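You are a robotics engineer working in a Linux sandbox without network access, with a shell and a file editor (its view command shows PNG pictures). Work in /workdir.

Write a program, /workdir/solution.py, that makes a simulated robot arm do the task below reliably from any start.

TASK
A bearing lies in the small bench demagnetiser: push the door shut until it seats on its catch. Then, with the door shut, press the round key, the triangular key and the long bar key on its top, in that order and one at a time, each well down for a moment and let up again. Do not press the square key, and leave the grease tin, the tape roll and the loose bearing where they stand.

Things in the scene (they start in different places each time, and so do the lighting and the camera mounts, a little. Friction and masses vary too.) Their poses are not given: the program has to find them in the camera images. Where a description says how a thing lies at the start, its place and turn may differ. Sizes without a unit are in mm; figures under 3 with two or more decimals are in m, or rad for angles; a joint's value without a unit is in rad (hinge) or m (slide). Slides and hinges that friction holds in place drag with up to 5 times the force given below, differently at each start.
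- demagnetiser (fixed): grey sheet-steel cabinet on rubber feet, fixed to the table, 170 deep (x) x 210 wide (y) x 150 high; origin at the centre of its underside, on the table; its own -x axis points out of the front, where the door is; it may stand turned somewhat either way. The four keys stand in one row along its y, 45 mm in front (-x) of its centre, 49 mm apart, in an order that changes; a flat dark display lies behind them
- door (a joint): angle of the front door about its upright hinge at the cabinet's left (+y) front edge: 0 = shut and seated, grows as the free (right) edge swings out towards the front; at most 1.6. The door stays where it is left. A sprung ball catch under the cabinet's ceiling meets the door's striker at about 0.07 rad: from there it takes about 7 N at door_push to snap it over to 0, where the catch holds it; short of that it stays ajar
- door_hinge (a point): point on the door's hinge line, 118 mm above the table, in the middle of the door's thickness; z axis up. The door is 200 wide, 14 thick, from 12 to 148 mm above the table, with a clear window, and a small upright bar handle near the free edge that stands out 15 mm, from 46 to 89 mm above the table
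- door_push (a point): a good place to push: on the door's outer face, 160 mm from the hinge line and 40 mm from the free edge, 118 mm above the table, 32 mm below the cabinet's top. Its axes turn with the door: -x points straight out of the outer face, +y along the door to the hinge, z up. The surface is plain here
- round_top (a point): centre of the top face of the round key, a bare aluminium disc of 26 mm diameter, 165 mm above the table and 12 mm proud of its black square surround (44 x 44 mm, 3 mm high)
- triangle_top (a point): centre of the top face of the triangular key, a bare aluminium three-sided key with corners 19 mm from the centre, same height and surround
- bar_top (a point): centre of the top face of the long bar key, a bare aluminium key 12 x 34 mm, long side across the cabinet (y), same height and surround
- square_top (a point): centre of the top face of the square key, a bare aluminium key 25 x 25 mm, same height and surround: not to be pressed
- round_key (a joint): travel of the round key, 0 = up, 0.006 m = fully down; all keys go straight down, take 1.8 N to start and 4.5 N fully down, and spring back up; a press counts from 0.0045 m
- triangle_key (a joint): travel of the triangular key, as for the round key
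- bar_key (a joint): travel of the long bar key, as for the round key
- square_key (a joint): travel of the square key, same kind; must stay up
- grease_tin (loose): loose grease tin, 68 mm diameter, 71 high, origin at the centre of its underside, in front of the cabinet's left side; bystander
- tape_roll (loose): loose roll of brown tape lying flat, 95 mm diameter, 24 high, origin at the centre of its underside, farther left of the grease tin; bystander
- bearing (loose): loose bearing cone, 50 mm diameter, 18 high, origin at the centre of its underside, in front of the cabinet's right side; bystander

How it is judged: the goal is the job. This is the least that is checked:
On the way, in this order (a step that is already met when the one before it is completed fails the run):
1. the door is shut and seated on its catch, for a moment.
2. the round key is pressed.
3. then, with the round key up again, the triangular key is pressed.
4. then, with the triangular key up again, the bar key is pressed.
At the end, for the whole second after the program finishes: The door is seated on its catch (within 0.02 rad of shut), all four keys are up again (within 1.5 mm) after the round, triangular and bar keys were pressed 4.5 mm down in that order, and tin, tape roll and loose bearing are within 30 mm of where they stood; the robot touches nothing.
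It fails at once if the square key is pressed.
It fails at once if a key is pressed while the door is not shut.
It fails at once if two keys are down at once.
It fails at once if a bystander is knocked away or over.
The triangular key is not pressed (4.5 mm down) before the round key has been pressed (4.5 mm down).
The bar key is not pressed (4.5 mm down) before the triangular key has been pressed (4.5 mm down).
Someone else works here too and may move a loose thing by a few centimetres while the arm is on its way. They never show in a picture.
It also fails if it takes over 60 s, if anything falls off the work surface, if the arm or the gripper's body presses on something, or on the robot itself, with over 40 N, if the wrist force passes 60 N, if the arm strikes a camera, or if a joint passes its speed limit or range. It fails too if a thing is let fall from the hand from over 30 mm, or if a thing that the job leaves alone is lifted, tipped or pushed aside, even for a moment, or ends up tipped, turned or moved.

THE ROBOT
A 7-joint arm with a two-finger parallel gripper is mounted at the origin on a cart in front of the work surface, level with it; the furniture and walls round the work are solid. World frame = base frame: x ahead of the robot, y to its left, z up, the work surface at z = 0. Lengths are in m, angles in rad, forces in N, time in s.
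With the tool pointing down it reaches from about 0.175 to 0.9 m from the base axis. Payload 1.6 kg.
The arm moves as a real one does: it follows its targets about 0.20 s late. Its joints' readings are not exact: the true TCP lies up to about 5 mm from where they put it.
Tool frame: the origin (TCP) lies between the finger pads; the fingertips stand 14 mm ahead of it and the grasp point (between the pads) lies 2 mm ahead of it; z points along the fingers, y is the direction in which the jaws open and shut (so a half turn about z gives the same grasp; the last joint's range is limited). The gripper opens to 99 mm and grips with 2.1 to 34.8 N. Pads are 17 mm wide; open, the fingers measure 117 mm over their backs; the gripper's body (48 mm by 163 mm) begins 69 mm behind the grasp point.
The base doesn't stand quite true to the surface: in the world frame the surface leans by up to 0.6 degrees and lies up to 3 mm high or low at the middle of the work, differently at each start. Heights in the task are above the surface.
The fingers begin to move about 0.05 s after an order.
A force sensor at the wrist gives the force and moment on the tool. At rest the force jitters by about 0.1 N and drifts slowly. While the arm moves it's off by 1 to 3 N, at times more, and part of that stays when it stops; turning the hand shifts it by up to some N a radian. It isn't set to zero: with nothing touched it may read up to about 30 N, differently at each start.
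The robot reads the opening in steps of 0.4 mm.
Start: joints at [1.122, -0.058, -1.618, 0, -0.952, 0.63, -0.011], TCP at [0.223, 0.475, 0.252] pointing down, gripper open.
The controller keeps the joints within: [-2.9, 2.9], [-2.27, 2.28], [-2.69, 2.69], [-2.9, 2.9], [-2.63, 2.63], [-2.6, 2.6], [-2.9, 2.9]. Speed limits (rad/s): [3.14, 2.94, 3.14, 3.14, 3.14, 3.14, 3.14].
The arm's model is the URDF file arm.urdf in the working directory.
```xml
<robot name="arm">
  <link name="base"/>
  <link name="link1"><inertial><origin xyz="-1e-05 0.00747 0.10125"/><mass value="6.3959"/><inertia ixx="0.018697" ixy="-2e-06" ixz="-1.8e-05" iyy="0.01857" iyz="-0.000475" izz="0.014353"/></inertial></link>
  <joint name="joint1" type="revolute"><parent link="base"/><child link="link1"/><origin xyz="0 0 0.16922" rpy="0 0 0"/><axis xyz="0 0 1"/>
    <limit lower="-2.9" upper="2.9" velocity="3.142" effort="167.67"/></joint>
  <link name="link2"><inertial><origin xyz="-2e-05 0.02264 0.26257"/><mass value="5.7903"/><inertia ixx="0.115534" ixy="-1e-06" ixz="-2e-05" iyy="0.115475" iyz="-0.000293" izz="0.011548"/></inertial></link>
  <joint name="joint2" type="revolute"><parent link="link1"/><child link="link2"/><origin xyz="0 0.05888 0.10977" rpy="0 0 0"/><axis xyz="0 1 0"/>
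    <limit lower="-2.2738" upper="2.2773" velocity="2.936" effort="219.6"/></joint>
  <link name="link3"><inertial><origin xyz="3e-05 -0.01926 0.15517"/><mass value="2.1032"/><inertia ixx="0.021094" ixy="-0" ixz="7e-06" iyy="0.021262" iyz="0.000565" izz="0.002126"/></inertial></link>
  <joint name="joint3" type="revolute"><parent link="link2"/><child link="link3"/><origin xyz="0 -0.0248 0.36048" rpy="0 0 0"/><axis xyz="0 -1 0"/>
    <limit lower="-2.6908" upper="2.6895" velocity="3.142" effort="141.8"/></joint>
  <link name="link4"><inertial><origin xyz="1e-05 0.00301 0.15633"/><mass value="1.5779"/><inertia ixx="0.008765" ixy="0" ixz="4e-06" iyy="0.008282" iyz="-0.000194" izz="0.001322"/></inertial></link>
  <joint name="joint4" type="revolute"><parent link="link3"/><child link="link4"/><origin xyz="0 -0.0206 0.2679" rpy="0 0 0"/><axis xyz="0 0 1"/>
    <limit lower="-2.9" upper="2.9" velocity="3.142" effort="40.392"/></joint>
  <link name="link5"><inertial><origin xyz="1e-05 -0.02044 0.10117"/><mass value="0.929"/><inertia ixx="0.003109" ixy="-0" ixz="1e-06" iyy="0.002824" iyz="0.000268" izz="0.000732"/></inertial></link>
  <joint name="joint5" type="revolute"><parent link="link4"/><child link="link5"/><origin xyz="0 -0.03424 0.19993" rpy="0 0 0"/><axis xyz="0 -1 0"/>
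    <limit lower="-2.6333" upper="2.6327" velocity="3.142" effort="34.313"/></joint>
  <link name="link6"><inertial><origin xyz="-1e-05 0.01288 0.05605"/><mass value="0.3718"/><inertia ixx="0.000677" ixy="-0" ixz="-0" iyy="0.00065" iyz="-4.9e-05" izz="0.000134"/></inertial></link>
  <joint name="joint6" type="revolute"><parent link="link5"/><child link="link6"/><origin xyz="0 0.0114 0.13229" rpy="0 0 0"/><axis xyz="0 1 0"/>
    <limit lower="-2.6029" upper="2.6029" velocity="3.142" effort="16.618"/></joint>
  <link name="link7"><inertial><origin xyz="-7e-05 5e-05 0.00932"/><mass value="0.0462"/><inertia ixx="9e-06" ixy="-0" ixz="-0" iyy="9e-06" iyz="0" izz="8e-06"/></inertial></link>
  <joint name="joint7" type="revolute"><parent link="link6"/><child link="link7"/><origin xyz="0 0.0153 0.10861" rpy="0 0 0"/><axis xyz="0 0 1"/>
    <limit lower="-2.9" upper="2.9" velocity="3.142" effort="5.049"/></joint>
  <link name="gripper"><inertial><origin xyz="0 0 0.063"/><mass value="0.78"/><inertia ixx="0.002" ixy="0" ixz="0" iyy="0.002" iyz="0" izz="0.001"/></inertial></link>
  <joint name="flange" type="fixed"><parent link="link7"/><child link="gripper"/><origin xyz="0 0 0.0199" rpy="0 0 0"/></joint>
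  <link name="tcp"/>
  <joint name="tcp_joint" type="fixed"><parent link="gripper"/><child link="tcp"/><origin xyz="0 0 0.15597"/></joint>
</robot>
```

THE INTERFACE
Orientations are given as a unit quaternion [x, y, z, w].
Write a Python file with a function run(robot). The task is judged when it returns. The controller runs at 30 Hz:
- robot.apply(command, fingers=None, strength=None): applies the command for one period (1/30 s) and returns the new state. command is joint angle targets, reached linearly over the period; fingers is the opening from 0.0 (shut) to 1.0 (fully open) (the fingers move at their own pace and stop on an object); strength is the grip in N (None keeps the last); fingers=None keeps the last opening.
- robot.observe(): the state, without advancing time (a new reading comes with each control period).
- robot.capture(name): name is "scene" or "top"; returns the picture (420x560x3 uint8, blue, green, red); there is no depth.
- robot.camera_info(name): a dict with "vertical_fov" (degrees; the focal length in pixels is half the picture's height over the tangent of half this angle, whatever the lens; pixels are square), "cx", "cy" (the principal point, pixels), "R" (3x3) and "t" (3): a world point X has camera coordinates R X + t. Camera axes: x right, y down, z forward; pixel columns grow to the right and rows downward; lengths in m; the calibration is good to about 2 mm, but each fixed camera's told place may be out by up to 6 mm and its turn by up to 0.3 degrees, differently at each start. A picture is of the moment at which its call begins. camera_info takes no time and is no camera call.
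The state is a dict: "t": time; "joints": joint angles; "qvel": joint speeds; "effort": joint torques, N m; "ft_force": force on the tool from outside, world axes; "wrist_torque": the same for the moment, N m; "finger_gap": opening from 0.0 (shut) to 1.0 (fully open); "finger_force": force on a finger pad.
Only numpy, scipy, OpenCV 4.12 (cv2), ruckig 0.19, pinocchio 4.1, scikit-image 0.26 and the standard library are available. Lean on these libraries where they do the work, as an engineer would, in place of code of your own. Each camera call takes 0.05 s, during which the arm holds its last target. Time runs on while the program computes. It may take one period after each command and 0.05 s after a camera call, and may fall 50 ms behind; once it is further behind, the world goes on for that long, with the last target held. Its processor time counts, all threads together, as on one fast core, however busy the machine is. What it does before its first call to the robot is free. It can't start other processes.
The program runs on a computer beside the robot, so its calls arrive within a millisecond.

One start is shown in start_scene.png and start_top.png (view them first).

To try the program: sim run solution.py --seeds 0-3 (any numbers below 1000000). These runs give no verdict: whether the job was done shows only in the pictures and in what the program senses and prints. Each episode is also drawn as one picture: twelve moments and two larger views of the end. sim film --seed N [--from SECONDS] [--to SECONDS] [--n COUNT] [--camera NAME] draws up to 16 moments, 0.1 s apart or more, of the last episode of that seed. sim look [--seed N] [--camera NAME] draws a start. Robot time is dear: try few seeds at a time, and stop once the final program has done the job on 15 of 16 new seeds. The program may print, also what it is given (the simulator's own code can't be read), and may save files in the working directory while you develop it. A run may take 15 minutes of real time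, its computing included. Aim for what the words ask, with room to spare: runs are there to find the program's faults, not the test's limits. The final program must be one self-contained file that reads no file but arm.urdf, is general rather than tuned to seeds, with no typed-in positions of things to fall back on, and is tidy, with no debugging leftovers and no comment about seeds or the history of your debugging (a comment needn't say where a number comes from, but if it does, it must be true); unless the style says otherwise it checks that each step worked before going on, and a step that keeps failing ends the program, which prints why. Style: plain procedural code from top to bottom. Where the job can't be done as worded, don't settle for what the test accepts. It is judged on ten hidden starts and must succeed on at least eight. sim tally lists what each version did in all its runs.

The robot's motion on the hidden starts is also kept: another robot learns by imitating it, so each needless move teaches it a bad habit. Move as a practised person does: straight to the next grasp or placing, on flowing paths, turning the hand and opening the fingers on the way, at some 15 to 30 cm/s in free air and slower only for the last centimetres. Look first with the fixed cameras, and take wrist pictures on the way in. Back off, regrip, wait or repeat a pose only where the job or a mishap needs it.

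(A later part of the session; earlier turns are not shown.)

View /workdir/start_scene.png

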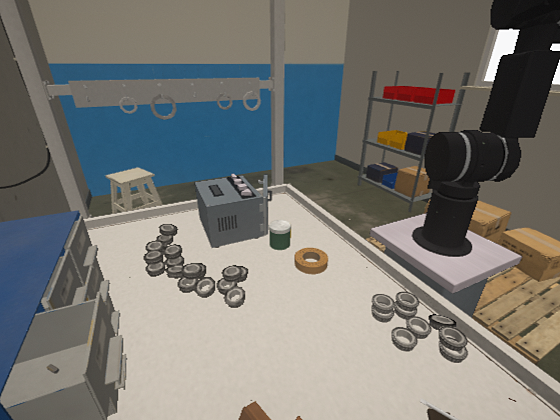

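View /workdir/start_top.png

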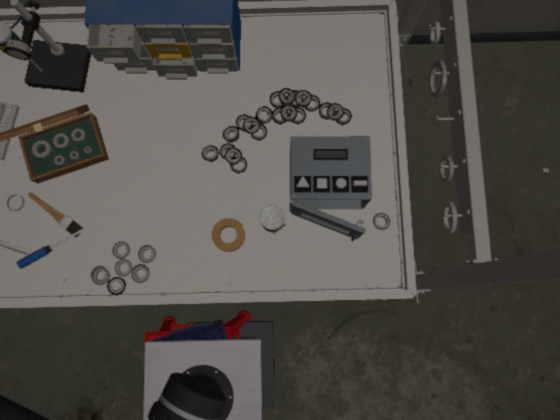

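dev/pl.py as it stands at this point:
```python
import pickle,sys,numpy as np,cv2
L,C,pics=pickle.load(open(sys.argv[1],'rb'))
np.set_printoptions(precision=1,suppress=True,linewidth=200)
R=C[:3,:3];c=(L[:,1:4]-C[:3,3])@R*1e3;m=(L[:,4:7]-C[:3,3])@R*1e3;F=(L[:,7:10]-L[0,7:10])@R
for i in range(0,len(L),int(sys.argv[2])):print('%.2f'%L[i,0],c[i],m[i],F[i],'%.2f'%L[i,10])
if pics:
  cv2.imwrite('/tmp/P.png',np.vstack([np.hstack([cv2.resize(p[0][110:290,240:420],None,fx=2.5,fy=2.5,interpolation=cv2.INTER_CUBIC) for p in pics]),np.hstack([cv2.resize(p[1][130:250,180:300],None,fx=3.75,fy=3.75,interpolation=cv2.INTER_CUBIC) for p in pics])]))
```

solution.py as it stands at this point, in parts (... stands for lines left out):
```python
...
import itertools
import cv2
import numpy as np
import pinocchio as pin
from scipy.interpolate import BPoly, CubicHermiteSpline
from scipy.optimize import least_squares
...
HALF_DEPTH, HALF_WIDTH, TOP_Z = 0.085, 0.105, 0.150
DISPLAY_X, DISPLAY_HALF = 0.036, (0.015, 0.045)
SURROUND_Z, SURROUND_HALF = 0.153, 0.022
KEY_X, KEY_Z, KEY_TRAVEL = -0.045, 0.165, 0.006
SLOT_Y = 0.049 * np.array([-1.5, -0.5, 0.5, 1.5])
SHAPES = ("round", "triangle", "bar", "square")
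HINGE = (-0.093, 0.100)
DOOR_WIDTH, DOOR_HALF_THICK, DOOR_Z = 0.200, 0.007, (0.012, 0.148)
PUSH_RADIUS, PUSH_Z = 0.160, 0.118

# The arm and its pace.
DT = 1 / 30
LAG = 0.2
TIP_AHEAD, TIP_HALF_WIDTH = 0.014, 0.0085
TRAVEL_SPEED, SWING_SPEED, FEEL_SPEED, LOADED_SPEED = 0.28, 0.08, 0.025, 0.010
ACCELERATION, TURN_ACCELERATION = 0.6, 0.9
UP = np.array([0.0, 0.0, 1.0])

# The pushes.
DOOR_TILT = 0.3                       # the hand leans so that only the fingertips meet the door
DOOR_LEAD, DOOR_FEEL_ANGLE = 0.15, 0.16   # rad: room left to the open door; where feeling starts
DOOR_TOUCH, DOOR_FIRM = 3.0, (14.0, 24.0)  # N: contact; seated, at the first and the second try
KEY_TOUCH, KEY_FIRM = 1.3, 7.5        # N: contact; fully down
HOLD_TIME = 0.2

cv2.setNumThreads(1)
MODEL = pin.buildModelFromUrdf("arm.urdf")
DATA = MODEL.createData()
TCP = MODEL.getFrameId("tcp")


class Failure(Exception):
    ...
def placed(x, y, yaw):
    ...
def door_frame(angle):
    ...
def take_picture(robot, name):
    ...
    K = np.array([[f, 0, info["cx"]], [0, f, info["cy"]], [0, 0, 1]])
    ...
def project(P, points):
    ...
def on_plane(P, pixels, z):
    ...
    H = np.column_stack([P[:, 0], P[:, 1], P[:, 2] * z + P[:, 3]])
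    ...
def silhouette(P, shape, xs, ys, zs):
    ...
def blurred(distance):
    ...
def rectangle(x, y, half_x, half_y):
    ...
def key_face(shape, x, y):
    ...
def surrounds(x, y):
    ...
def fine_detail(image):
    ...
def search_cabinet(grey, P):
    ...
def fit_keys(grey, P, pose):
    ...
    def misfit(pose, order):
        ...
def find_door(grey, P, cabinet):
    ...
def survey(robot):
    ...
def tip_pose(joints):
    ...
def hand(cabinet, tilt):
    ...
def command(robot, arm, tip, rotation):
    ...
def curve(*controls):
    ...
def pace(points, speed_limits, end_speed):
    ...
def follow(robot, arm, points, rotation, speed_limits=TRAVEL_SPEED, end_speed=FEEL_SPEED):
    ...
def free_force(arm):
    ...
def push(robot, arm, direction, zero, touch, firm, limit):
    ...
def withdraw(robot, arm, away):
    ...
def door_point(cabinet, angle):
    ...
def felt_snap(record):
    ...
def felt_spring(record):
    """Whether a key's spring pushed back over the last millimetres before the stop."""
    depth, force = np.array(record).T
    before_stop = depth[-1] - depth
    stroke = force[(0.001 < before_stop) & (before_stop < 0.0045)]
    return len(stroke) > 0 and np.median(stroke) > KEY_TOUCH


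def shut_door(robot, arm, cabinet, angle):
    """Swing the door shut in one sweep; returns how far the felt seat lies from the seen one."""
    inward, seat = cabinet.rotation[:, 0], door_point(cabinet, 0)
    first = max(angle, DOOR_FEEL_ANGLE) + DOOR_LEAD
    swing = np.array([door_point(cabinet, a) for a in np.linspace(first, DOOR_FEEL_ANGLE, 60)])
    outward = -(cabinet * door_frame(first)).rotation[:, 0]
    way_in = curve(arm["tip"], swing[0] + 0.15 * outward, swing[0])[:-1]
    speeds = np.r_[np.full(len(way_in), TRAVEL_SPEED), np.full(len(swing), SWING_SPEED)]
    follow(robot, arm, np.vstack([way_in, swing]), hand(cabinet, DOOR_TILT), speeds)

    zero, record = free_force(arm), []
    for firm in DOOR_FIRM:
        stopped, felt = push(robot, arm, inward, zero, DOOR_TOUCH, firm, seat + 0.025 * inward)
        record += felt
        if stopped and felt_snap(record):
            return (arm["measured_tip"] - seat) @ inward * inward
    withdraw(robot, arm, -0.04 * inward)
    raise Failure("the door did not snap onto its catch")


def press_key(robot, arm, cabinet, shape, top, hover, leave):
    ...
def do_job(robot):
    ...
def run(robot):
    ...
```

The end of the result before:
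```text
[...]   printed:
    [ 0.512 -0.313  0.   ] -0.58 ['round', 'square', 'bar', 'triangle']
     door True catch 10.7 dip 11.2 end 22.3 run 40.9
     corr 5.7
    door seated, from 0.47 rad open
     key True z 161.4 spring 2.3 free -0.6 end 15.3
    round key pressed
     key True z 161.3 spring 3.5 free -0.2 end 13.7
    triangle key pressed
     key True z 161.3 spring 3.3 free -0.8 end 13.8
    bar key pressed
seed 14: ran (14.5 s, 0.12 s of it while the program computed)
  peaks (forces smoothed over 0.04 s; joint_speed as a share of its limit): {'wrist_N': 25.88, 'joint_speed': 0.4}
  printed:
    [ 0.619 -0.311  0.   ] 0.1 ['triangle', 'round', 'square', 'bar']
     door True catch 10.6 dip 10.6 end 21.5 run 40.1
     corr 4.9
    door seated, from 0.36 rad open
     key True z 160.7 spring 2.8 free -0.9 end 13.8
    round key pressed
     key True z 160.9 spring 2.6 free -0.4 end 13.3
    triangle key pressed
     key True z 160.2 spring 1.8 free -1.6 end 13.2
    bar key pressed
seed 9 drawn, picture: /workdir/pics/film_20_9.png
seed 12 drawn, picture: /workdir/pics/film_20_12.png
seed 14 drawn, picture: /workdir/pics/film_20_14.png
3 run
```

```bash
cd /workdir; python3 dev/pl.py data/log_619.pkl 2 | tail -n +52; sim film --seed 12 --from 3 --to 10.5 --n 16
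```

```text
3.60 [-193.6  -26.1  118.1] [-219.7    5.4  120.9] [-1.8  0.9  0.3] 0.00
3.67 [-187.1  -30.6  118. ] [-211.3   -6.9  119.3] [-1.2  1.6 -0.2] 0.00
3.73 [-182.3  -33.7  118. ] [-203.5  -16.6  118. ] [ 0.7 -0.7 -0.4] 0.00
3.80 [-177.8  -36.5  118. ] [-196.3  -23.7  117.2] [ 1.9 -0.1 -0.9] 0.00
3.87 [-173.3  -39.3  118. ] [-190.2  -28.7  117. ] [ 1.2  1.  -0.8] 0.00
3.93 [-168.6  -41.9  118. ] [-184.6  -32.5  117.4] [ 0.4  1.  -0.2] 0.00
4.00 [-163.8  -44.3  118. ] [-179.1  -36.   118.1] [ 0.3  1.2 -0. ] 0.00
4.07 [-159.   -46.6  118. ] [-173.7  -39.1  118.8] [ 0.4  0.6 -0.5] 0.00
4.13 [-154.1  -48.7  118. ] [-168.4  -41.8  119. ] [-1.9 -0.2 -0.3] 0.00
4.20 [-149.2  -50.6  118. ] [-163.2  -44.1  118.9] [-0.7  0.5 -0.8] 0.00
4.27 [-144.1  -52.4  118. ] [-158.7  -46.1  118.5] [-1.8  1.2  0.5] 0.00
4.33 [-139.1  -54.   118. ] [-153.8  -48.2  118.3] [-0.9  2.3  0.7] 0.00
4.40 [-134.9  -55.2  118. ] [-148.7  -50.1  118.2] [-1.2  3.   0.1] 0.00
4.47 [-133.   -55.5  118. ] [-143.7  -51.9  118.1] [-0.1  2.2  0.4] 0.00
4.53 [-131.3  -55.5  118. ] [-139.2  -53.4  117.9] [-0.8  1.4  0.9] 0.00
4.60 [-129.6  -55.5  118. ] [-135.9  -54.4  117.6] [-1.4  1.4  1.6] 0.00
4.67 [-128.   -55.5  118. ] [-133.5  -55.   117.6] [-1.1  0.5  0.3] 0.00
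4.73 [-126.3  -55.5  118. ] [-131.6  -55.3  117.8] [-1.2  0.2 -0. ] 0.00
4.80 [-124.6  -55.5  118. ] [-130.   -55.6  117.9] [-2.   0.7 -1. ] 0.00
4.87 [-123.   -55.5  118. ] [-128.3  -55.8  118.1] [-2.3  0.  -1.1] 0.00
4.93 [-121.3  -55.5  118. ] [-126.4  -55.9  118.2] [-1.3 -0.1 -1.1] 0.00
5.00 [-119.6  -55.5  118. ] [-124.6  -55.9  118.3] [-2.2 -0.6 -0.6] 0.00
5.07 [-118.   -55.5  118. ] [-122.8  -55.9  118.3] [-1.1 -1.  -0.8] 0.00
5.13 [-116.3  -55.5  118. ] [-121.1  -55.9  118.3] [-1.1 -0.7  0.3] 0.00
5.20 [-114.6  -55.5  118. ] [-119.4  -55.8  118.3] [-1.9 -0.9  0.3] 0.00
5.27 [-113.   -55.5  118. ] [-117.7  -55.7  118.2] [-1.9 -1.  -0.1] 0.00
5.33 [-111.3  -55.5  118. ] [-116.   -55.7  118.2] [-1.9 -0.7 -0.1] 0.00
5.40 [-109.6  -55.5  118. ] [-114.5  -55.7  118.1] [-4.4 -2.   0.7] 0.00
5.47 [-109.   -55.5  118. ] [-114.   -55.8  117.9] [-9.3 -1.7  5.1] 0.00
5.53 [-108.3  -55.5  118. ] [-113.5  -55.8  117.9] [-11.5  -0.9   6. ] 0.00
5.60 [-107.6  -55.5  118. ] [-112.7  -55.9  118. ] [-10.   -1.5   5. ] 0.00
5.67 [-107.   -55.5  118. ] [-111.5  -56.1  118. ] [-8.  -1.4  3.6] 0.00
5.73 [-106.3  -55.5  118. ] [-110.1  -56.2  118. ] [-4.6 -1.2  2.2] 0.00
5.80 [-105.6  -55.5  118. ] [-108.8  -56.3  118.1] [-4.2 -1.6  1.7] 0.00
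5.87 [-104.5  -55.5  118. ] [-107.6  -56.3  118.1] [-3.5 -1.2  0.3] 0.00
5.93 [-102.8  -55.5  118. ] [-106.5  -56.1  118.1] [-2.7 -1.2 -0.2] 0.00
6.00 [-101.1  -55.5  118. ] [-105.2  -55.5  118. ] [-1.8 -0.6 -0.1] 0.00
6.07 [-99.5 -55.5 118. ] [-104.   -55.2  117.9] [-7.6 -2.8  2.7] 0.00
6.13 [-98.8 -55.5 118. ] [-103.9  -55.3  117.8] [-12.2  -1.2   6.5] 0.00
6.20 [-98.1 -55.5 118. ] [-103.7  -55.3  117.8] [-16.2  -0.4   9.4] 0.00
6.27 [-98.1 -55.5 118. ] [-103.7  -55.3  117.8] [-19.7   0.   11.6] 0.00
6.33 [-98.1 -55.5 118. ] [-103.6  -55.3  117.8] [-21.7  -0.1  12.8] 0.00
6.40 [-98.4 -55.5 118. ] [-103.6  -55.3  117.8] [-22.3  -0.1  13.4] 0.00
6.47 [-101.   -55.5  118.3] [-103.6  -55.3  117.8] [-22.4  -0.2  13.2] 0.00
6.53 [-105.7  -55.5  120.4] [-103.7  -55.3  117.8] [-19.    0.4  11.5] 0.00
6.60 [-110.8  -55.3  126. ] [-103.9  -55.3  117.9] [-11.3  -0.1   5.4] 0.00
6.67 [-114.7  -54.9  135.5] [-104.6  -55.2  118.7] [0.4 0.8 0. ] 0.00
6.73 [-116.3  -53.9  148.2] [-107.3  -54.   121.6] [-0.3  1.4 -1. ] 0.00
6.80 [-114.6  -52.2  163.3] [-111.2  -53.2  128.2] [ 0.1  0.  -3.2] 0.00
6.87 [-109.3  -49.6  178. ] [-113.4  -52.8  138.7] [-1.   0.3 -1.6] 0.00
6.93 [-101.3  -46.3  190.1] [-113.2  -52.   151.9] [-1.7  0.5 -1.1] 0.00
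7.00 [-91.2 -42.6 198.7] [-110.1  -50.6  166.6] [-2.8  1.6  0.1] 0.00
7.07 [-80.  -38.5 203.5] [-104.1  -48.6  180.5] [-0.7  0.2 -0.4] 0.00
7.13 [-68.5 -34.4 204.6] [-95.9 -45.9 191.8] [0.1 1.  0.1] 0.00
7.20 [-57.5 -30.6 201.8] [-86.1 -42.4 199.5] [-0.3  0.4 -0.1] 0.00
7.27 [-48.5 -27.4 195.8] [-75.4 -38.6 203.4] [-1.3 -1.5 -0.2] 0.00
7.33 [-43.  -25.5 188.6] [-64.9 -34.5 203.4] [-0.9  0.7  1.5] 0.00
7.40 [-40.7 -24.7 182.3] [-55.2 -30.7 199.9] [ 0.8 -0.7  1.1] 0.00
7.47 [-40.1 -24.5 178.1] [-47.8 -27.7 193.8] [-0.1  0.9  0.9] 0.00
7.53 [-40.1 -24.5 176.2] [-44.  -25.5 186.9] [-0.2  0.6  0.3] 0.00
7.60 [-40.1 -24.5 174.5] [-42.7 -24.2 181.4] [-1.   1.3 -0.9] 0.00
7.67 [-40.1 -24.5 172.8] [-41.9 -24.2 178.6] [-0.5  0.8 -0.1] 0.00
7.73 [-40.1 -24.5 171.2] [-41.3 -24.6 177.2] [-0.5  0.7 -0.2] 0.00
7.80 [-40.1 -24.5 169.5] [-40.8 -24.9 176.1] [-1.   0.6  0.3] 0.00
7.87 [-40.1 -24.5 167.8] [-40.6 -25.1 174.6] [-0.9  1.   0.6] 0.00
7.93 [-40.1 -24.5 166.2] [-40.4 -25.  172.6] [-0.1  0.8  0.2] 0.00
8.00 [-40.1 -24.5 164.5] [-40.4 -24.9 170.5] [0.1 1.3 0.3] 0.00
8.07 [-40.1 -24.5 162.8] [-40.3 -24.8 168.3] [-0.3  1.2  0.1] 0.00
8.13 [-40.1 -24.5 161.2] [-40.3 -24.7 166.4] [-0.4  1.2  1.7] 0.00
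8.20 [-40.1 -24.5 160. ] [-40.3 -24.7 164.8] [-1.   1.3  2.7] 0.00
8.27 [-40.1 -24.5 159.3] [-40.3 -24.7 163.4] [-1.8  1.   3.8] 0.00
8.33 [-40.1 -24.5 158.7] [-40.2 -24.7 162. ] [-1.9  0.5  4.2] 0.00
8.40 [-40.1 -24.5 158. ] [-40.2 -24.7 160.9] [-2.2  0.6  4.6] 0.00
8.47 [-40.1 -24.5 157.7] [-40.2 -24.7 160.7] [-4.3  2.3 12.8] 0.00
8.53 [-40.1 -24.5 157.7] [-40.2 -24.7 160.7] [-4.3  2.2 13.1] 0.00
8.60 [-40.1 -24.5 157.7] [-40.2 -24.7 160.7] [-4.6  2.7 14.9] 0.00
8.67 [-40.1 -24.5 158.9] [-40.2 -24.7 160.7] [-4.7  3.  15.4] 0.00
8.73 [-40.1 -24.7 162.7] [-40.2 -24.7 160.7] [-4.7  3.1 15.5] 0.00
8.80 [-40.1 -25.4 168.9] [-40.2 -24.7 160.8] [-4.   2.5 11. ] 0.00
8.87 [-40.1 -27.6 177.4] [-40.2 -24.7 161.3] [-2.3  0.2  3.7] 0.00
8.93 [-40.1 -32.6 187.4] [-40.3 -24.7 164.1] [-1.3  1.2  2.1] 0.00
9.00 [-40.1 -40.1 195. ] [-40.3 -25.6 170.1] [-0.   0.2 -0.8] 0.00
9.07 [-40.1 -48.7 198.9] [-39.9 -29.2 178.7] [-2.1  2.9 -1.4] 0.00
9.13 [-40.1 -57.3 198.9] [-39.1 -35.4 188.2] [-0.3  1.3 -0.6] 0.00
9.20 [-40.1 -64.7 195.3] [-38.7 -43.1 195.3] [0.3 0.7 0.4] 0.00
9.27 [-40.1 -70.2 188.3] [-38.9 -51.1 198.1] [-1.3  0.6  0.7] 0.00
9.33 [-40.1 -72.7 180.9] [-39.1 -58.8 196.6] [-0.2  0.2  0.6] 0.00
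9.40 [-40.1 -73.4 175.6] [-39.7 -64.9 191.3] [-1.6 -0.5 -0.7] 0.00
9.47 [-40.1 -73.5 172.7] [-40.7 -68.7 184.3] [0.7 0.1 0. ] 0.00
9.53 [-40.1 -73.5 171. ] [-41.  -70.9 178.2] [-0.1  0.4 -0.5] 0.00
9.60 [-40.1 -73.5 169.3] [-41.1 -71.9 174.1] [-1.3  1.1 -0.3] 0.00
9.67 [-40.1 -73.5 167.7] [-40.8 -72.4 172. ] [ 0.3  0.6 -0.1] 0.00
9.73 [-40.1 -73.5 166. ] [-40.4 -72.8 170.9] [-0.5  0.5  0.2] 0.00
9.80 [-40.1 -73.5 164.3] [-40.  -73.2 170. ] [-0.5  0.6  0.2] 0.00
9.87 [-40.1 -73.5 162.7] [-39.9 -73.3 168.6] [-0.7  0.7 -0.4] 0.00
9.93 [-40.1 -73.5 161. ] [-39.9 -73.4 166.8] [-0.7  0.8  1.8] 0.00
10.00 [-40.1 -73.5 160.3] [-39.9 -73.4 165.1] [-0.7  0.8  2.6] 0.00
10.07 [-40.1 -73.5 159.7] [-39.9 -73.4 163.6] [-0.7  1.1  2.9] 0.00
10.13 [-40.1 -73.5 159. ] [-39.8 -73.4 162.3] [-0.7  1.2  3.9] 0.00
10.20 [-40.1 -73.5 158.3] [-39.8 -73.4 161.3] [-0.9  2.2  3.9] 0.00
10.27 [-40.1 -73.5 158. ] [-39.8 -73.5 161. ] [-2.4  3.2 12.1] 0.00
10.33 [-40.1 -73.5 158. ] [-39.8 -73.5 161. ] [-2.4  3.1 12.2] 0.00
10.40 [-40.1 -73.5 158. ] [-39.8 -73.5 160.9] [-2.9  3.4 13.6] 0.00
10.47 [-40.1 -73.5 159.3] [-39.8 -73.5 160.9] [-3.1  3.6 14.4] 0.00
10.53 [-40.1 -72.9 163.2] [-39.8 -73.5 160.9] [-3.   3.7 14.3] 0.00
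10.60 [-40.1 -70.7 169.3] [-39.8 -73.5 161. ] [-2.5  2.8  9.2] 0.00
10.67 [-40.1 -65.4 176.7] [-39.9 -73.4 161.6] [-0.4  0.6  3.7] 0.00
10.73 [-40.1 -56.1 183.9] [-39.9 -73.  164.4] [ 0.6 -2.9  1.6] 0.00
10.80 [-40.1 -43.3 190.3] [-40.8 -69.  169.4] [ 1.  -0.9 -0.3] 0.00
10.87 [-40.1 -27.  195.2] [-41.  -61.9 176. ] [ 0.2  0.6 -1.3] 0.00
10.93 [-40.1  -8.8 198.4] [-40.4 -51.8 183.1] [-0.7  0.9  0.5] 0.00
11.00 [-40.1   9.6 199.6] [-40.1 -38.5 189.6] [1.2 1.4 0.8] 0.00
11.07 [-40.1  27.8 198.9] [-39.8 -22.8 194.7] [1.7 0.  2.8] 0.00
11.13 [-40.1  43.6 196.4] [-39.5  -5.7 198.1] [0.3 1.2 2.9] 0.00
11.20 [-40.1  56.4 192.4] [-39.4  11.9 199.5] [-0.6  0.5 -0.4] 0.00
11.27 [-40.1  65.7 187. ] [-39.4  28.6 199.1] [ 0.2 -0.3  0.6] 0.00
11.33 [-40.1  71.2 181. ] [-39.4  43.3 196.9] [0.7 1.  2.3] 0.00
11.40 [-40.1  73.2 175.9] [-39.5  55.2 193.1] [-0.8  1.2  1.9] 0.00
11.47 [-40.1  73.5 172.9] [-39.6  63.7 188.1] [-0.8  1.1 -0.3] 0.00
11.53 [-40.1  73.5 171.3] [-40.2  68.9 182.4] [-1.9  0.6 -0.1] 0.00
11.60 [-40.1  73.5 169.6] [-40.6  71.5 177.4] [-0.   1.4 -0.1] 0.00
11.67 [-40.1  73.5 167.9] [-40.5  72.4 173.8] [-0.5  0.7  0.6] 0.00
11.73 [-40.1  73.5 166.3] [-40.4  72.6 171.3] [-0.5  0.2  0.4] 0.00
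11.80 [-40.1  73.5 164.6] [-40.2  72.7 169.4] [-0.3  0.5  0.3] 0.00
11.87 [-40.1  73.5 162.9] [-40.2  72.9 167.7] [-0.5  1.3 -0.1] 0.00
11.93 [-40.1  73.5 161.3] [-40.1  73.  166.1] [-0.8  0.5  1.8] 0.00
12.00 [-40.1  73.5 159.6] [-40.1  73.  164.7] [-1.6 -0.1  3. ] 0.00
12.07 [-40.1  73.5 158.9] [-40.1  73.  163.3] [-2.1 -0.5  3.1] 0.00
12.13 [-40.1  73.5 158.3] [-40.1  73.  161.9] [-2.1 -0.5  3.3] 0.00
12.20 [-40.1  73.5 157.6] [-40.1  73.  160.6] [-1.7 -0.8  4.2] 0.00
12.27 [-40.1  73.5 157.3] [-40.   73.  160.2] [-4.   0.8 14. ] 0.00
12.33 [-40.1  73.5 157.3] [-40.   73.  160.2] [-4.2  0.6 13.8] 0.00
12.40 [-40.1  73.5 157.3] [-40.   72.9 160.2] [-4.9  0.8 14.7] 0.00
12.47 [-40.1  73.5 158.5] [-40.   72.9 160.2] [-4.7  0.9 15.6] 0.00
12.53 [-40.1  73.5 162.2] [-40.   72.9 160.2] [-5.1  0.9 15.8] 0.00
12.60 [-40.1  73.5 168.4] [-40.   72.9 160.3] [-4.6  0.6 11.3] 0.00
12.67 [-40.1  73.5 177. ] [-40.1  73.  160.9] [-2.2 -1.1  4.5] 0.00
12.73 [-40.1  73.5 187.5] [-40.1  73.  163.7] [ 0.1 -0.6  1.8] 0.00
12.80 [-40.1  73.5 196.2] [-40.6  73.4 169.7] [ 0.6  1.1 -0.7] 0.00
12.87 [-40.1  73.5 202.3] [-40.8  73.8 178. ] [ 1.2  2.2 -1.1] 0.00
12.93 [-40.1  73.5 206. ] [-40.   73.5 187.5] [-1.3  0.9 -0.1] 0.00
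13.00 [-40.1  73.5 207.3] [-39.4  73.2 196. ] [-0.6  2.   0.5] 0.00
13.07 [-40.1  73.5 207.3] [-39.2  73.  202. ] [-1.   1.3 -0.6] 0.00
13.13 [-40.1  73.5 207.3] [-39.3  73.2 205.2] [-0.1  0.7  0.3] 0.00
13.20 [-40.1  73.5 207.3] [-39.7  73.4 206.2] [-0.3  0.8  0.2] 0.00
picture: /workdir/pics/part_0_12.png
```

View /workdir/pics/part_0_12.png

View /workdir/pics/film_20_9.png

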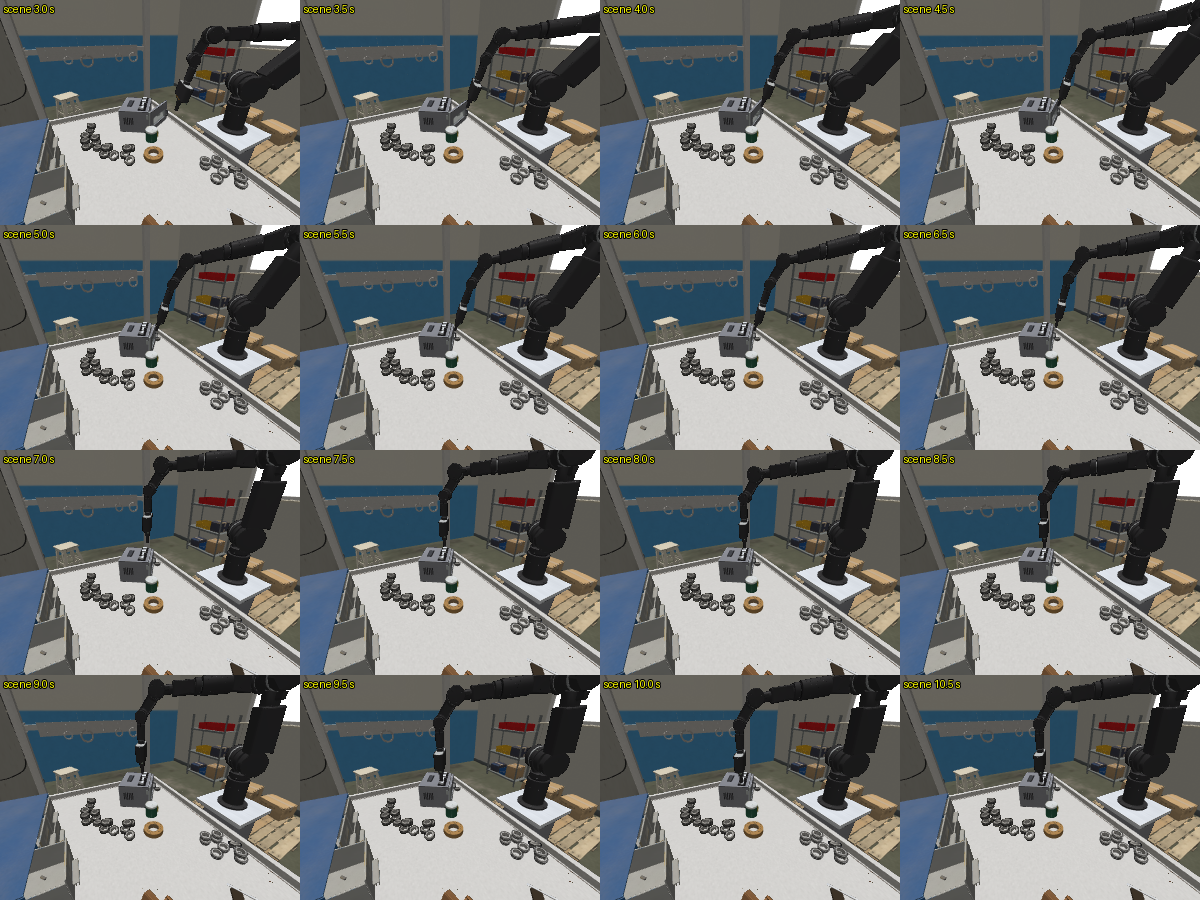

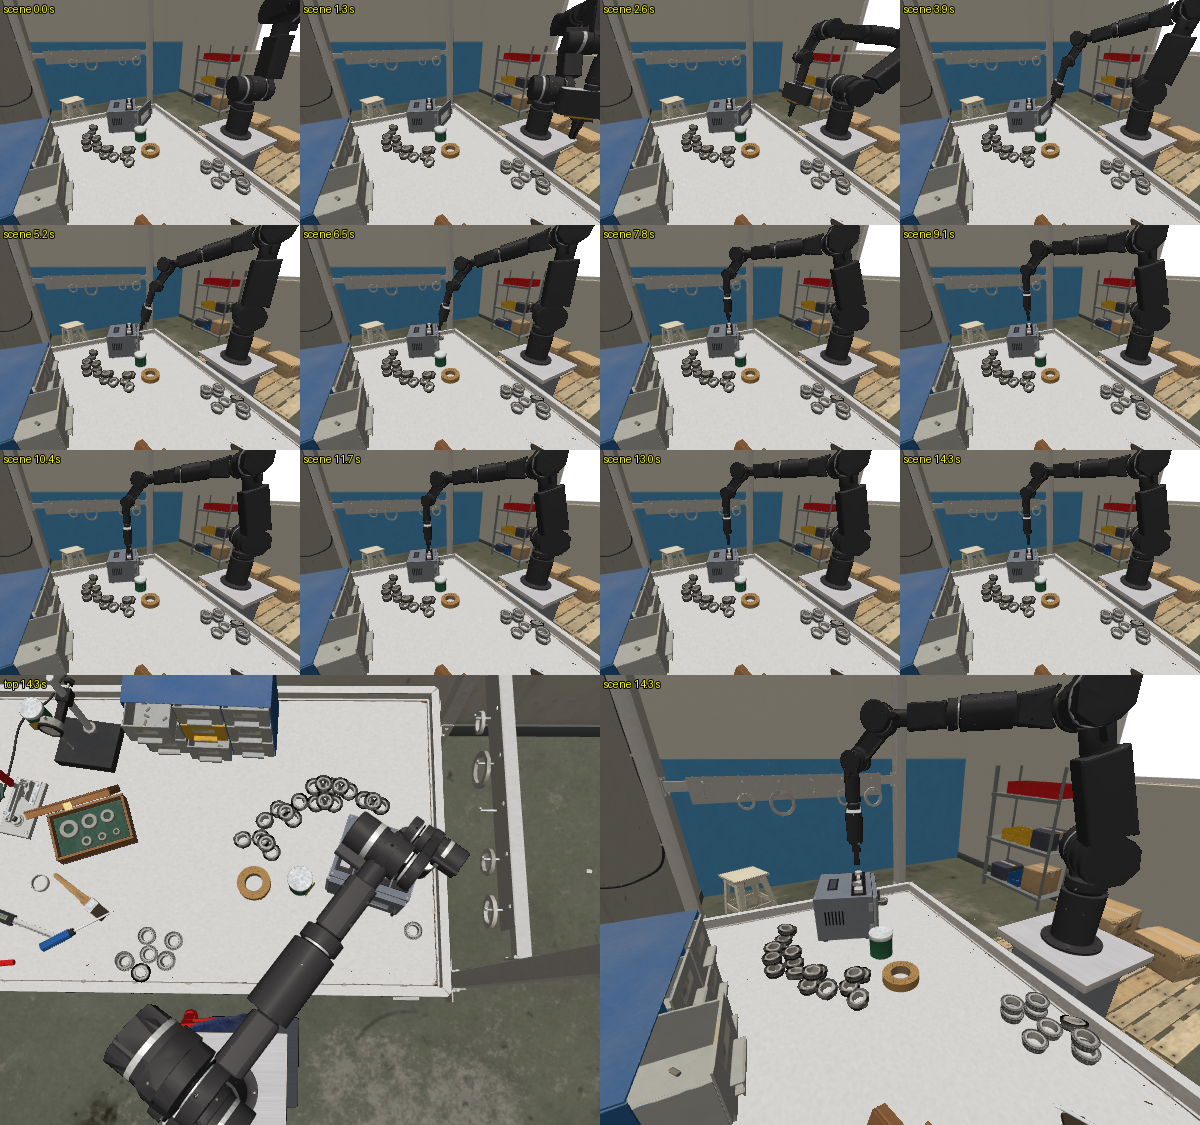

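```bash
cd /workdir; python3 - <<'E'
s=open('solution.py').read()
s=s.replace('''    return len(stroke) > 0 and np.median(stroke) > KEY_TOUCH
''','''    in_air = force[(KEY_TRAVEL + 0.0005 < before_stop) & (before_stop < 0.014)]
    return len(stroke) > 0 and len(in_air) > 0 and np.median(stroke) - np.median(in_air) > KEY_TOUCH
''')
open('solution.py','w').write(s)
E
cat > dev/kin.py <<'E'
import sys,numpy as np,pinocchio as pin,itertools
src=open('solution.py').read()
for old,new in [a.split('=>') for a in sys.argv[1:]]:
    assert old in src; src=src.replace(old,new)
S=type(sys)('S');exec(src,S.__dict__)
class Done(Exception):pass
def stop(*a):raise Done
S.push=stop
class R:
    def apply(s,q,fingers=None):s.Q.append(q);return dict(joints=q,ft_force=np.zeros(3))
q0=np.array([1.122,-0.058,-1.618,0,-0.952,0.63,-0.011])
for x,y,yaw,a in [(.583,-.33,-.05,.4),(.512,-.313,-.58,.47),(.54,-.245,-.55,.41),(.49,-.23,-.62,.55),(.49,-.23,.1,.55),(.65,-.4,.15,.25),(.49,-.4,-.62,.55)]:
    r=R();r.Q=[];p=S.tip_pose(q0);arm=dict(joints=q0,tip=p.translation,rotation=p.rotation,forces=[])
    try:S.shut_door(r,arm,S.placed(x,y,yaw),a)
    except Done:pass
    rad=[];
    for q in r.Q:
        T=S.tip_pose(q)
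        body=[T.act(np.array([i,j,k])) for i in(-.024,.024) for j in np.linspace(-.08,.08,9) for k in(-.08,-.17)]
        rad.append([np.hypot(*T.translation[:2]),min(np.hypot(*b[:2]) for b in body),np.hypot(*S.DATA.oMi[6].translation[:2])])
    Q=np.array(r.Q)
    print((x,y,yaw,a),'min radius tip/body/wrist',np.min(rad,0).round(3),'qv',(abs(np.diff(Q,axis=0)).max()*30).round(2),'qmin',Q.min(0).round(2),'qmax',Q.max(0).round(2),len(Q))
E
python3 dev/kin.py; echo; python3 dev/kin.py 'curve(arm["tip"], swing[0] + 0.15 * outward=>curve(arm["tip"], (arm["tip"]+swing[0])/2, swing[0] + 0.06 * outward'
```

```text
(0.583, -0.33, -0.05, 0.4) min radius tip/body/wrist [0.267 0.191 0.218] qv 1.36 qmin [-0.92 -0.99 -2.36 -0.03 -1.29  0.32 -1.  ] qmax [ 1.12 -0.01 -1.62  0.25 -0.72  0.63 -0.01] 128
(0.512, -0.313, -0.58, 0.47) min radius tip/body/wrist [0.279 0.225 0.224] qv 1.13 qmin [-0.7  -0.98 -2.41 -0.09 -1.26  0.21 -0.14] qmax [ 1.12 -0.06 -1.62  0.04 -0.85  0.63  0.17] 117
(0.54, -0.245, -0.55, 0.41) min radius tip/body/wrist [0.3   0.242 0.244] qv 1.0 qmin [-0.51 -0.9  -2.39 -0.11 -1.21  0.2  -0.01] qmax [ 1.12 -0.06 -1.62 -0.   -0.88  0.63  0.25] 108
(0.49, -0.23, -0.62, 0.55) min radius tip/body/wrist [0.285 0.226 0.228] qv 1.09 qmin [-0.49 -0.96 -2.43 -0.12 -1.24  0.19 -0.01] qmax [ 1.12 -0.06 -1.62 -0.   -0.95  0.63  0.29] 110
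(0.49, -0.23, 0.1, 0.55) min radius tip/body/wrist [0.204 0.118 0.155] qv 2.08 qmin [-1.06 -1.25 -2.46 -0.03 -1.47  0.33 -1.32] qmax [ 1.12 -0.06 -1.62  0.28 -0.84  0.63 -0.01] 127
(0.65, -0.4, 0.15, 0.25) min radius tip/body/wrist [0.294 0.212 0.252] qv 1.19 qmin [-0.95 -0.86 -2.28 -0.01 -1.23  0.36 -1.21] qmax [ 1.12  0.34 -1.48  0.29 -0.65  0.63 -0.01] 134
(0.49, -0.4, -0.62, 0.55) min radius tip/body/wrist [0.267 0.214 0.216] qv 1.21 qmin [-0.89 -1.01 -2.4  -0.07 -1.29  0.23 -0.36] qmax [ 1.12 -0.06 -1.62  0.09 -0.79  0.63  0.08] 128

(0.583, -0.33, -0.05, 0.4) min radius tip/body/wrist [0.303 0.228 0.254] qv 1.14 qmin [-0.91 -0.86 -2.3  -0.02 -1.21  0.31 -0.97] qmax [ 1.12 -0.01 -1.62  0.25 -0.73  0.63 -0.01] 127
(0.512, -0.313, -0.58, 0.47) min radius tip/body/wrist [0.29  0.236 0.235] qv 1.07 qmin [-0.7  -0.94 -2.38 -0.09 -1.23  0.21 -0.14] qmax [ 1.12 -0.06 -1.62  0.04 -0.85  0.63  0.14] 117
(0.54, -0.245, -0.55, 0.41) min radius tip/body/wrist [0.313 0.255 0.256] qv 0.95 qmin [-0.51 -0.86 -2.36 -0.1  -1.18  0.2  -0.01] qmax [ 1.12 -0.06 -1.62 -0.   -0.88  0.63  0.23] 108
(0.49, -0.23, -0.62, 0.55) min radius tip/body/wrist [0.289 0.23  0.232] qv 1.07 qmin [-0.49 -0.95 -2.42 -0.11 -1.23  0.2  -0.01] qmax [ 1.12 -0.06 -1.62 -0.   -0.95  0.63  0.27] 110
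(0.49, -0.23, 0.1, 0.55) min radius tip/body/wrist [0.245 0.158 0.196] qv 1.6 qmin [-1.04 -1.09 -2.41 -0.02 -1.35  0.33 -1.28] qmax [ 1.12 -0.06 -1.62  0.28 -0.84  0.63 -0.01] 125
(0.65, -0.4, 0.15, 0.25) min radius tip/body/wrist [0.334 0.255 0.293] qv 1.0 qmin [-0.93 -0.72 -2.21 -0.01 -1.15  0.36 -1.17] qmax [ 1.12  0.34 -1.48  0.29 -0.66  0.63 -0.01] 133
(0.49, -0.4, -0.62, 0.55) min radius tip/body/wrist [0.275 0.221 0.223] qv 1.17 qmin [-0.89 -0.98 -2.38 -0.07 -1.27  0.23 -0.35] qmax [ 1.12 -0.06 -1.62  0.09 -0.8   0.63  0.06] 128
```

```bash
cd /workdir; python3 - <<'E'
s=open('solution.py').read()
s=s.replace('''    way_in = curve(arm["tip"], swing[0] + 0.15 * outward, swing[0])[:-1]
''','''    midway = (arm["tip"] + swing[0]) / 2
    midway[:2] *= max(1, BASE_BERTH / np.linalg.norm(midway[:2]))
    way_in = curve(arm["tip"], midway, swing[0] + 0.06 * outward, swing[0])[:-1]
''')
a=s.index("UP = np.array");b=s.index("cv2.setNumThreads")
s=s[:a]+'''BASE_BERTH = 0.38           # the way to the door bows out towards this distance from the base axis
UP = np.array([0.0, 0.0, 1.0])

# The pushes.
DOOR_TILT = 0.3             # rad: the hand leans so that only the fingertips meet the door
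DOOR_LEAD = 0.15            # rad: the swing starts this far outside the open door
DOOR_FEEL_ANGLE = 0.16      # rad: from here the door is pushed by feel
DOOR_TOUCH = 3.0            # N: against the catch
DOOR_FIRM = (14.0, 24.0)    # N: seated, at the first and at the second try
KEY_TOUCH = 1.3             # N: on the key
KEY_FIRM = 7.5              # N: fully down
HOLD_TIME = 0.2

'''+s[b:]
open('solution.py','w').write(s)
k=open('dev/kin.py').read()
k=k.replace("    Q=np.array(r.Q)\n","""    Q=np.array(r.Q)
    C=S.placed(x,y,yaw);D=C*S.door_frame(a);tips=[S.tip_pose(q).translation for q in Q]
    d=np.array([D.actInv(t) for t in tips]);near=d[(d[:,1]>-0.14)&(d[:,1]<0.03)]
    print('  gap to door face while passing',(-near[:,0].max()).round(3),end=' ')
""")
open('dev/kin.py','w').write(k)
E
python3 dev/kin.py; cat solution.py dev/tail.py > dev/logged.py; sim run dev/logged.py --seeds 100-103
```

```text
  gap to door face while passing 0.064 (0.583, -0.33, -0.05, 0.4) min radius tip/body/wrist [0.332 0.256 0.282] qv 1.02 qmin [-0.91 -0.76 -2.26 -0.02 -1.15  0.31 -0.97] qmax [ 1.12 -0.01 -1.62  0.25 -0.73  0.63 -0.01] 127
  gap to door face while passing 0.087 (0.512, -0.313, -0.58, 0.47) min radius tip/body/wrist [0.318 0.261 0.258] qv 0.99 qmin [-0.7  -0.85 -2.36 -0.09 -1.17  0.2  -0.14] qmax [ 1.12 -0.06 -1.62  0.04 -0.86  0.63  0.11] 117
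  gap to door face while passing 0.085 (0.54, -0.245, -0.55, 0.41) min radius tip/body/wrist [0.331 0.27  0.27 ] qv 0.92 qmin [-0.51 -0.8  -2.35 -0.1  -1.14  0.2  -0.01] qmax [ 1.12 -0.06 -1.62 -0.   -0.88  0.63  0.22] 108
  gap to door face while passing 0.097 (0.49, -0.23, -0.62, 0.55) min radius tip/body/wrist [0.304 0.242 0.241] qv 1.05 qmin [-0.49 -0.91 -2.42 -0.11 -1.2   0.19 -0.01] qmax [ 1.12 -0.06 -1.62 -0.   -0.95  0.63  0.26] 111
  gap to door face while passing 0.061 (0.49, -0.23, 0.1, 0.55) min radius tip/body/wrist [0.283 0.191 0.23 ] qv 1.34 qmin [-1.04 -0.95 -2.38 -0.02 -1.25  0.32 -1.27] qmax [ 1.12 -0.06 -1.62  0.28 -0.85  0.63 -0.01] 126
  gap to door face while passing 0.062 (0.65, -0.4, 0.15, 0.25) min radius tip/body/wrist [0.345 0.266 0.304] qv 0.97 qmin [-0.93 -0.69 -2.19 -0.01 -1.13  0.36 -1.17] qmax [ 1.12  0.34 -1.48  0.29 -0.66  0.63 -0.01] 133
  gap to door face while passing 0.089 (0.49, -0.4, -0.62, 0.55) min radius tip/body/wrist [0.313 0.256 0.257] qv 1.01 qmin [-0.89 -0.85 -2.34 -0.07 -1.18  0.22 -0.34] qmax [ 1.12 -0.06 -1.62  0.09 -0.8   0.63 -0.  ] 129
seed 100: ran (13.83 s, 0.12 s of it while the program computed)
  peaks (forces smoothed over 0.04 s; joint_speed as a share of its limit): {'wrist_N': 29.26, 'joint_speed': 0.28}
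  printed:
    [ 0.583 -0.298  0.   ] -0.48 ['triangle', 'round', 'square', 'bar']
     door True catch 10.1 dip 10.1 end 20.0 run 35.3
     corr -0.1
    door seated, from 0.32 rad open
     key True z 158.9 spring 3.2 free -0.4 end 14.8
    round key pressed
     key True z 159.1 spring 2.8 free -0.1 end 14.6
    triangle key pressed
     key True z 158.6 spring 3.1 free 0.1 end 14.2
    bar key pressed
seed 101: ran (13.57 s, 0.12 s of it while the program computed)
  peaks (forces smoothed over 0.04 s; joint_speed as a share of its limit): {'wrist_N': 29.35, 'joint_speed': 0.3}
  printed:
    [ 0.567 -0.254  0.   ] -0.33 ['square', 'round', 'bar', 'triangle']
     door True catch 12.2 dip 10.5 end 21.8 run 39.3
     corr 3.7
    door seated, from 0.20 rad open
     key True z 158.3 spring 3.2 free 0.2 end 14.4
    round key pressed
     key True z 158.2 spring 1.9 free -1.0 end 17.9
    triangle key pressed
     key True z 158.2 spring 3.1 free -1.3 end 14.3
    bar key pressed
seed 102: ran (13.92 s, 0.11 s of it while the program computed)
  peaks (forces smoothed over 0.04 s; joint_speed as a share of its limit): {'wrist_N': 29.87, 'joint_speed': 0.3}
  printed:
    [ 0.531 -0.377  0.   ] -0.57 ['round', 'triangle', 'square', 'bar']
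     door True catch 12.7 dip 12.1 end 21.6 run 34.6
     corr -0.5
    door seated, from 0.39 rad open
     key True z 156.8 spring 2.1 free -1.5 end 15.1
    round key pressed
     key True z 157.0 spring 2.0 free -1.3 end 15.1
    triangle key pressed
     key True z 157.5 spring 3.0 free -0.3 end 13.3
    bar key pressed
seed 103: ran (14.39 s, 0.11 s of it while the program computed)
  peaks (forces smoothed over 0.04 s; joint_speed as a share of its limit): {'wrist_N': 26.69, 'joint_speed': 0.36}
  printed:
    [ 0.541 -0.281  0.   ] 0.09 ['round', 'bar', 'triangle', 'square']
     door True catch 10.9 dip 11.0 end 21.2 run 38.7
     corr 3.7
    door seated, from 0.45 rad open
     key True z 157.3 spring 2.5 free -0.5 end 14.4
    round key pressed
     key True z 157.4 spring 4.3 free 0.8 end 14.6
    triangle key pressed
     key True z 157.3 spring 2.6 free -0.7 end 15.8
    bar key pressed
seed 100 drawn, picture: /workdir/pics/film_24_100.png
seed 101 drawn, picture: /workdir/pics/film_24_101.png
seed 102 drawn, picture: /workdir/pics/film_24_102.png
seed 103 drawn, picture: /workdir/pics/film_24_103.png
4 run
```

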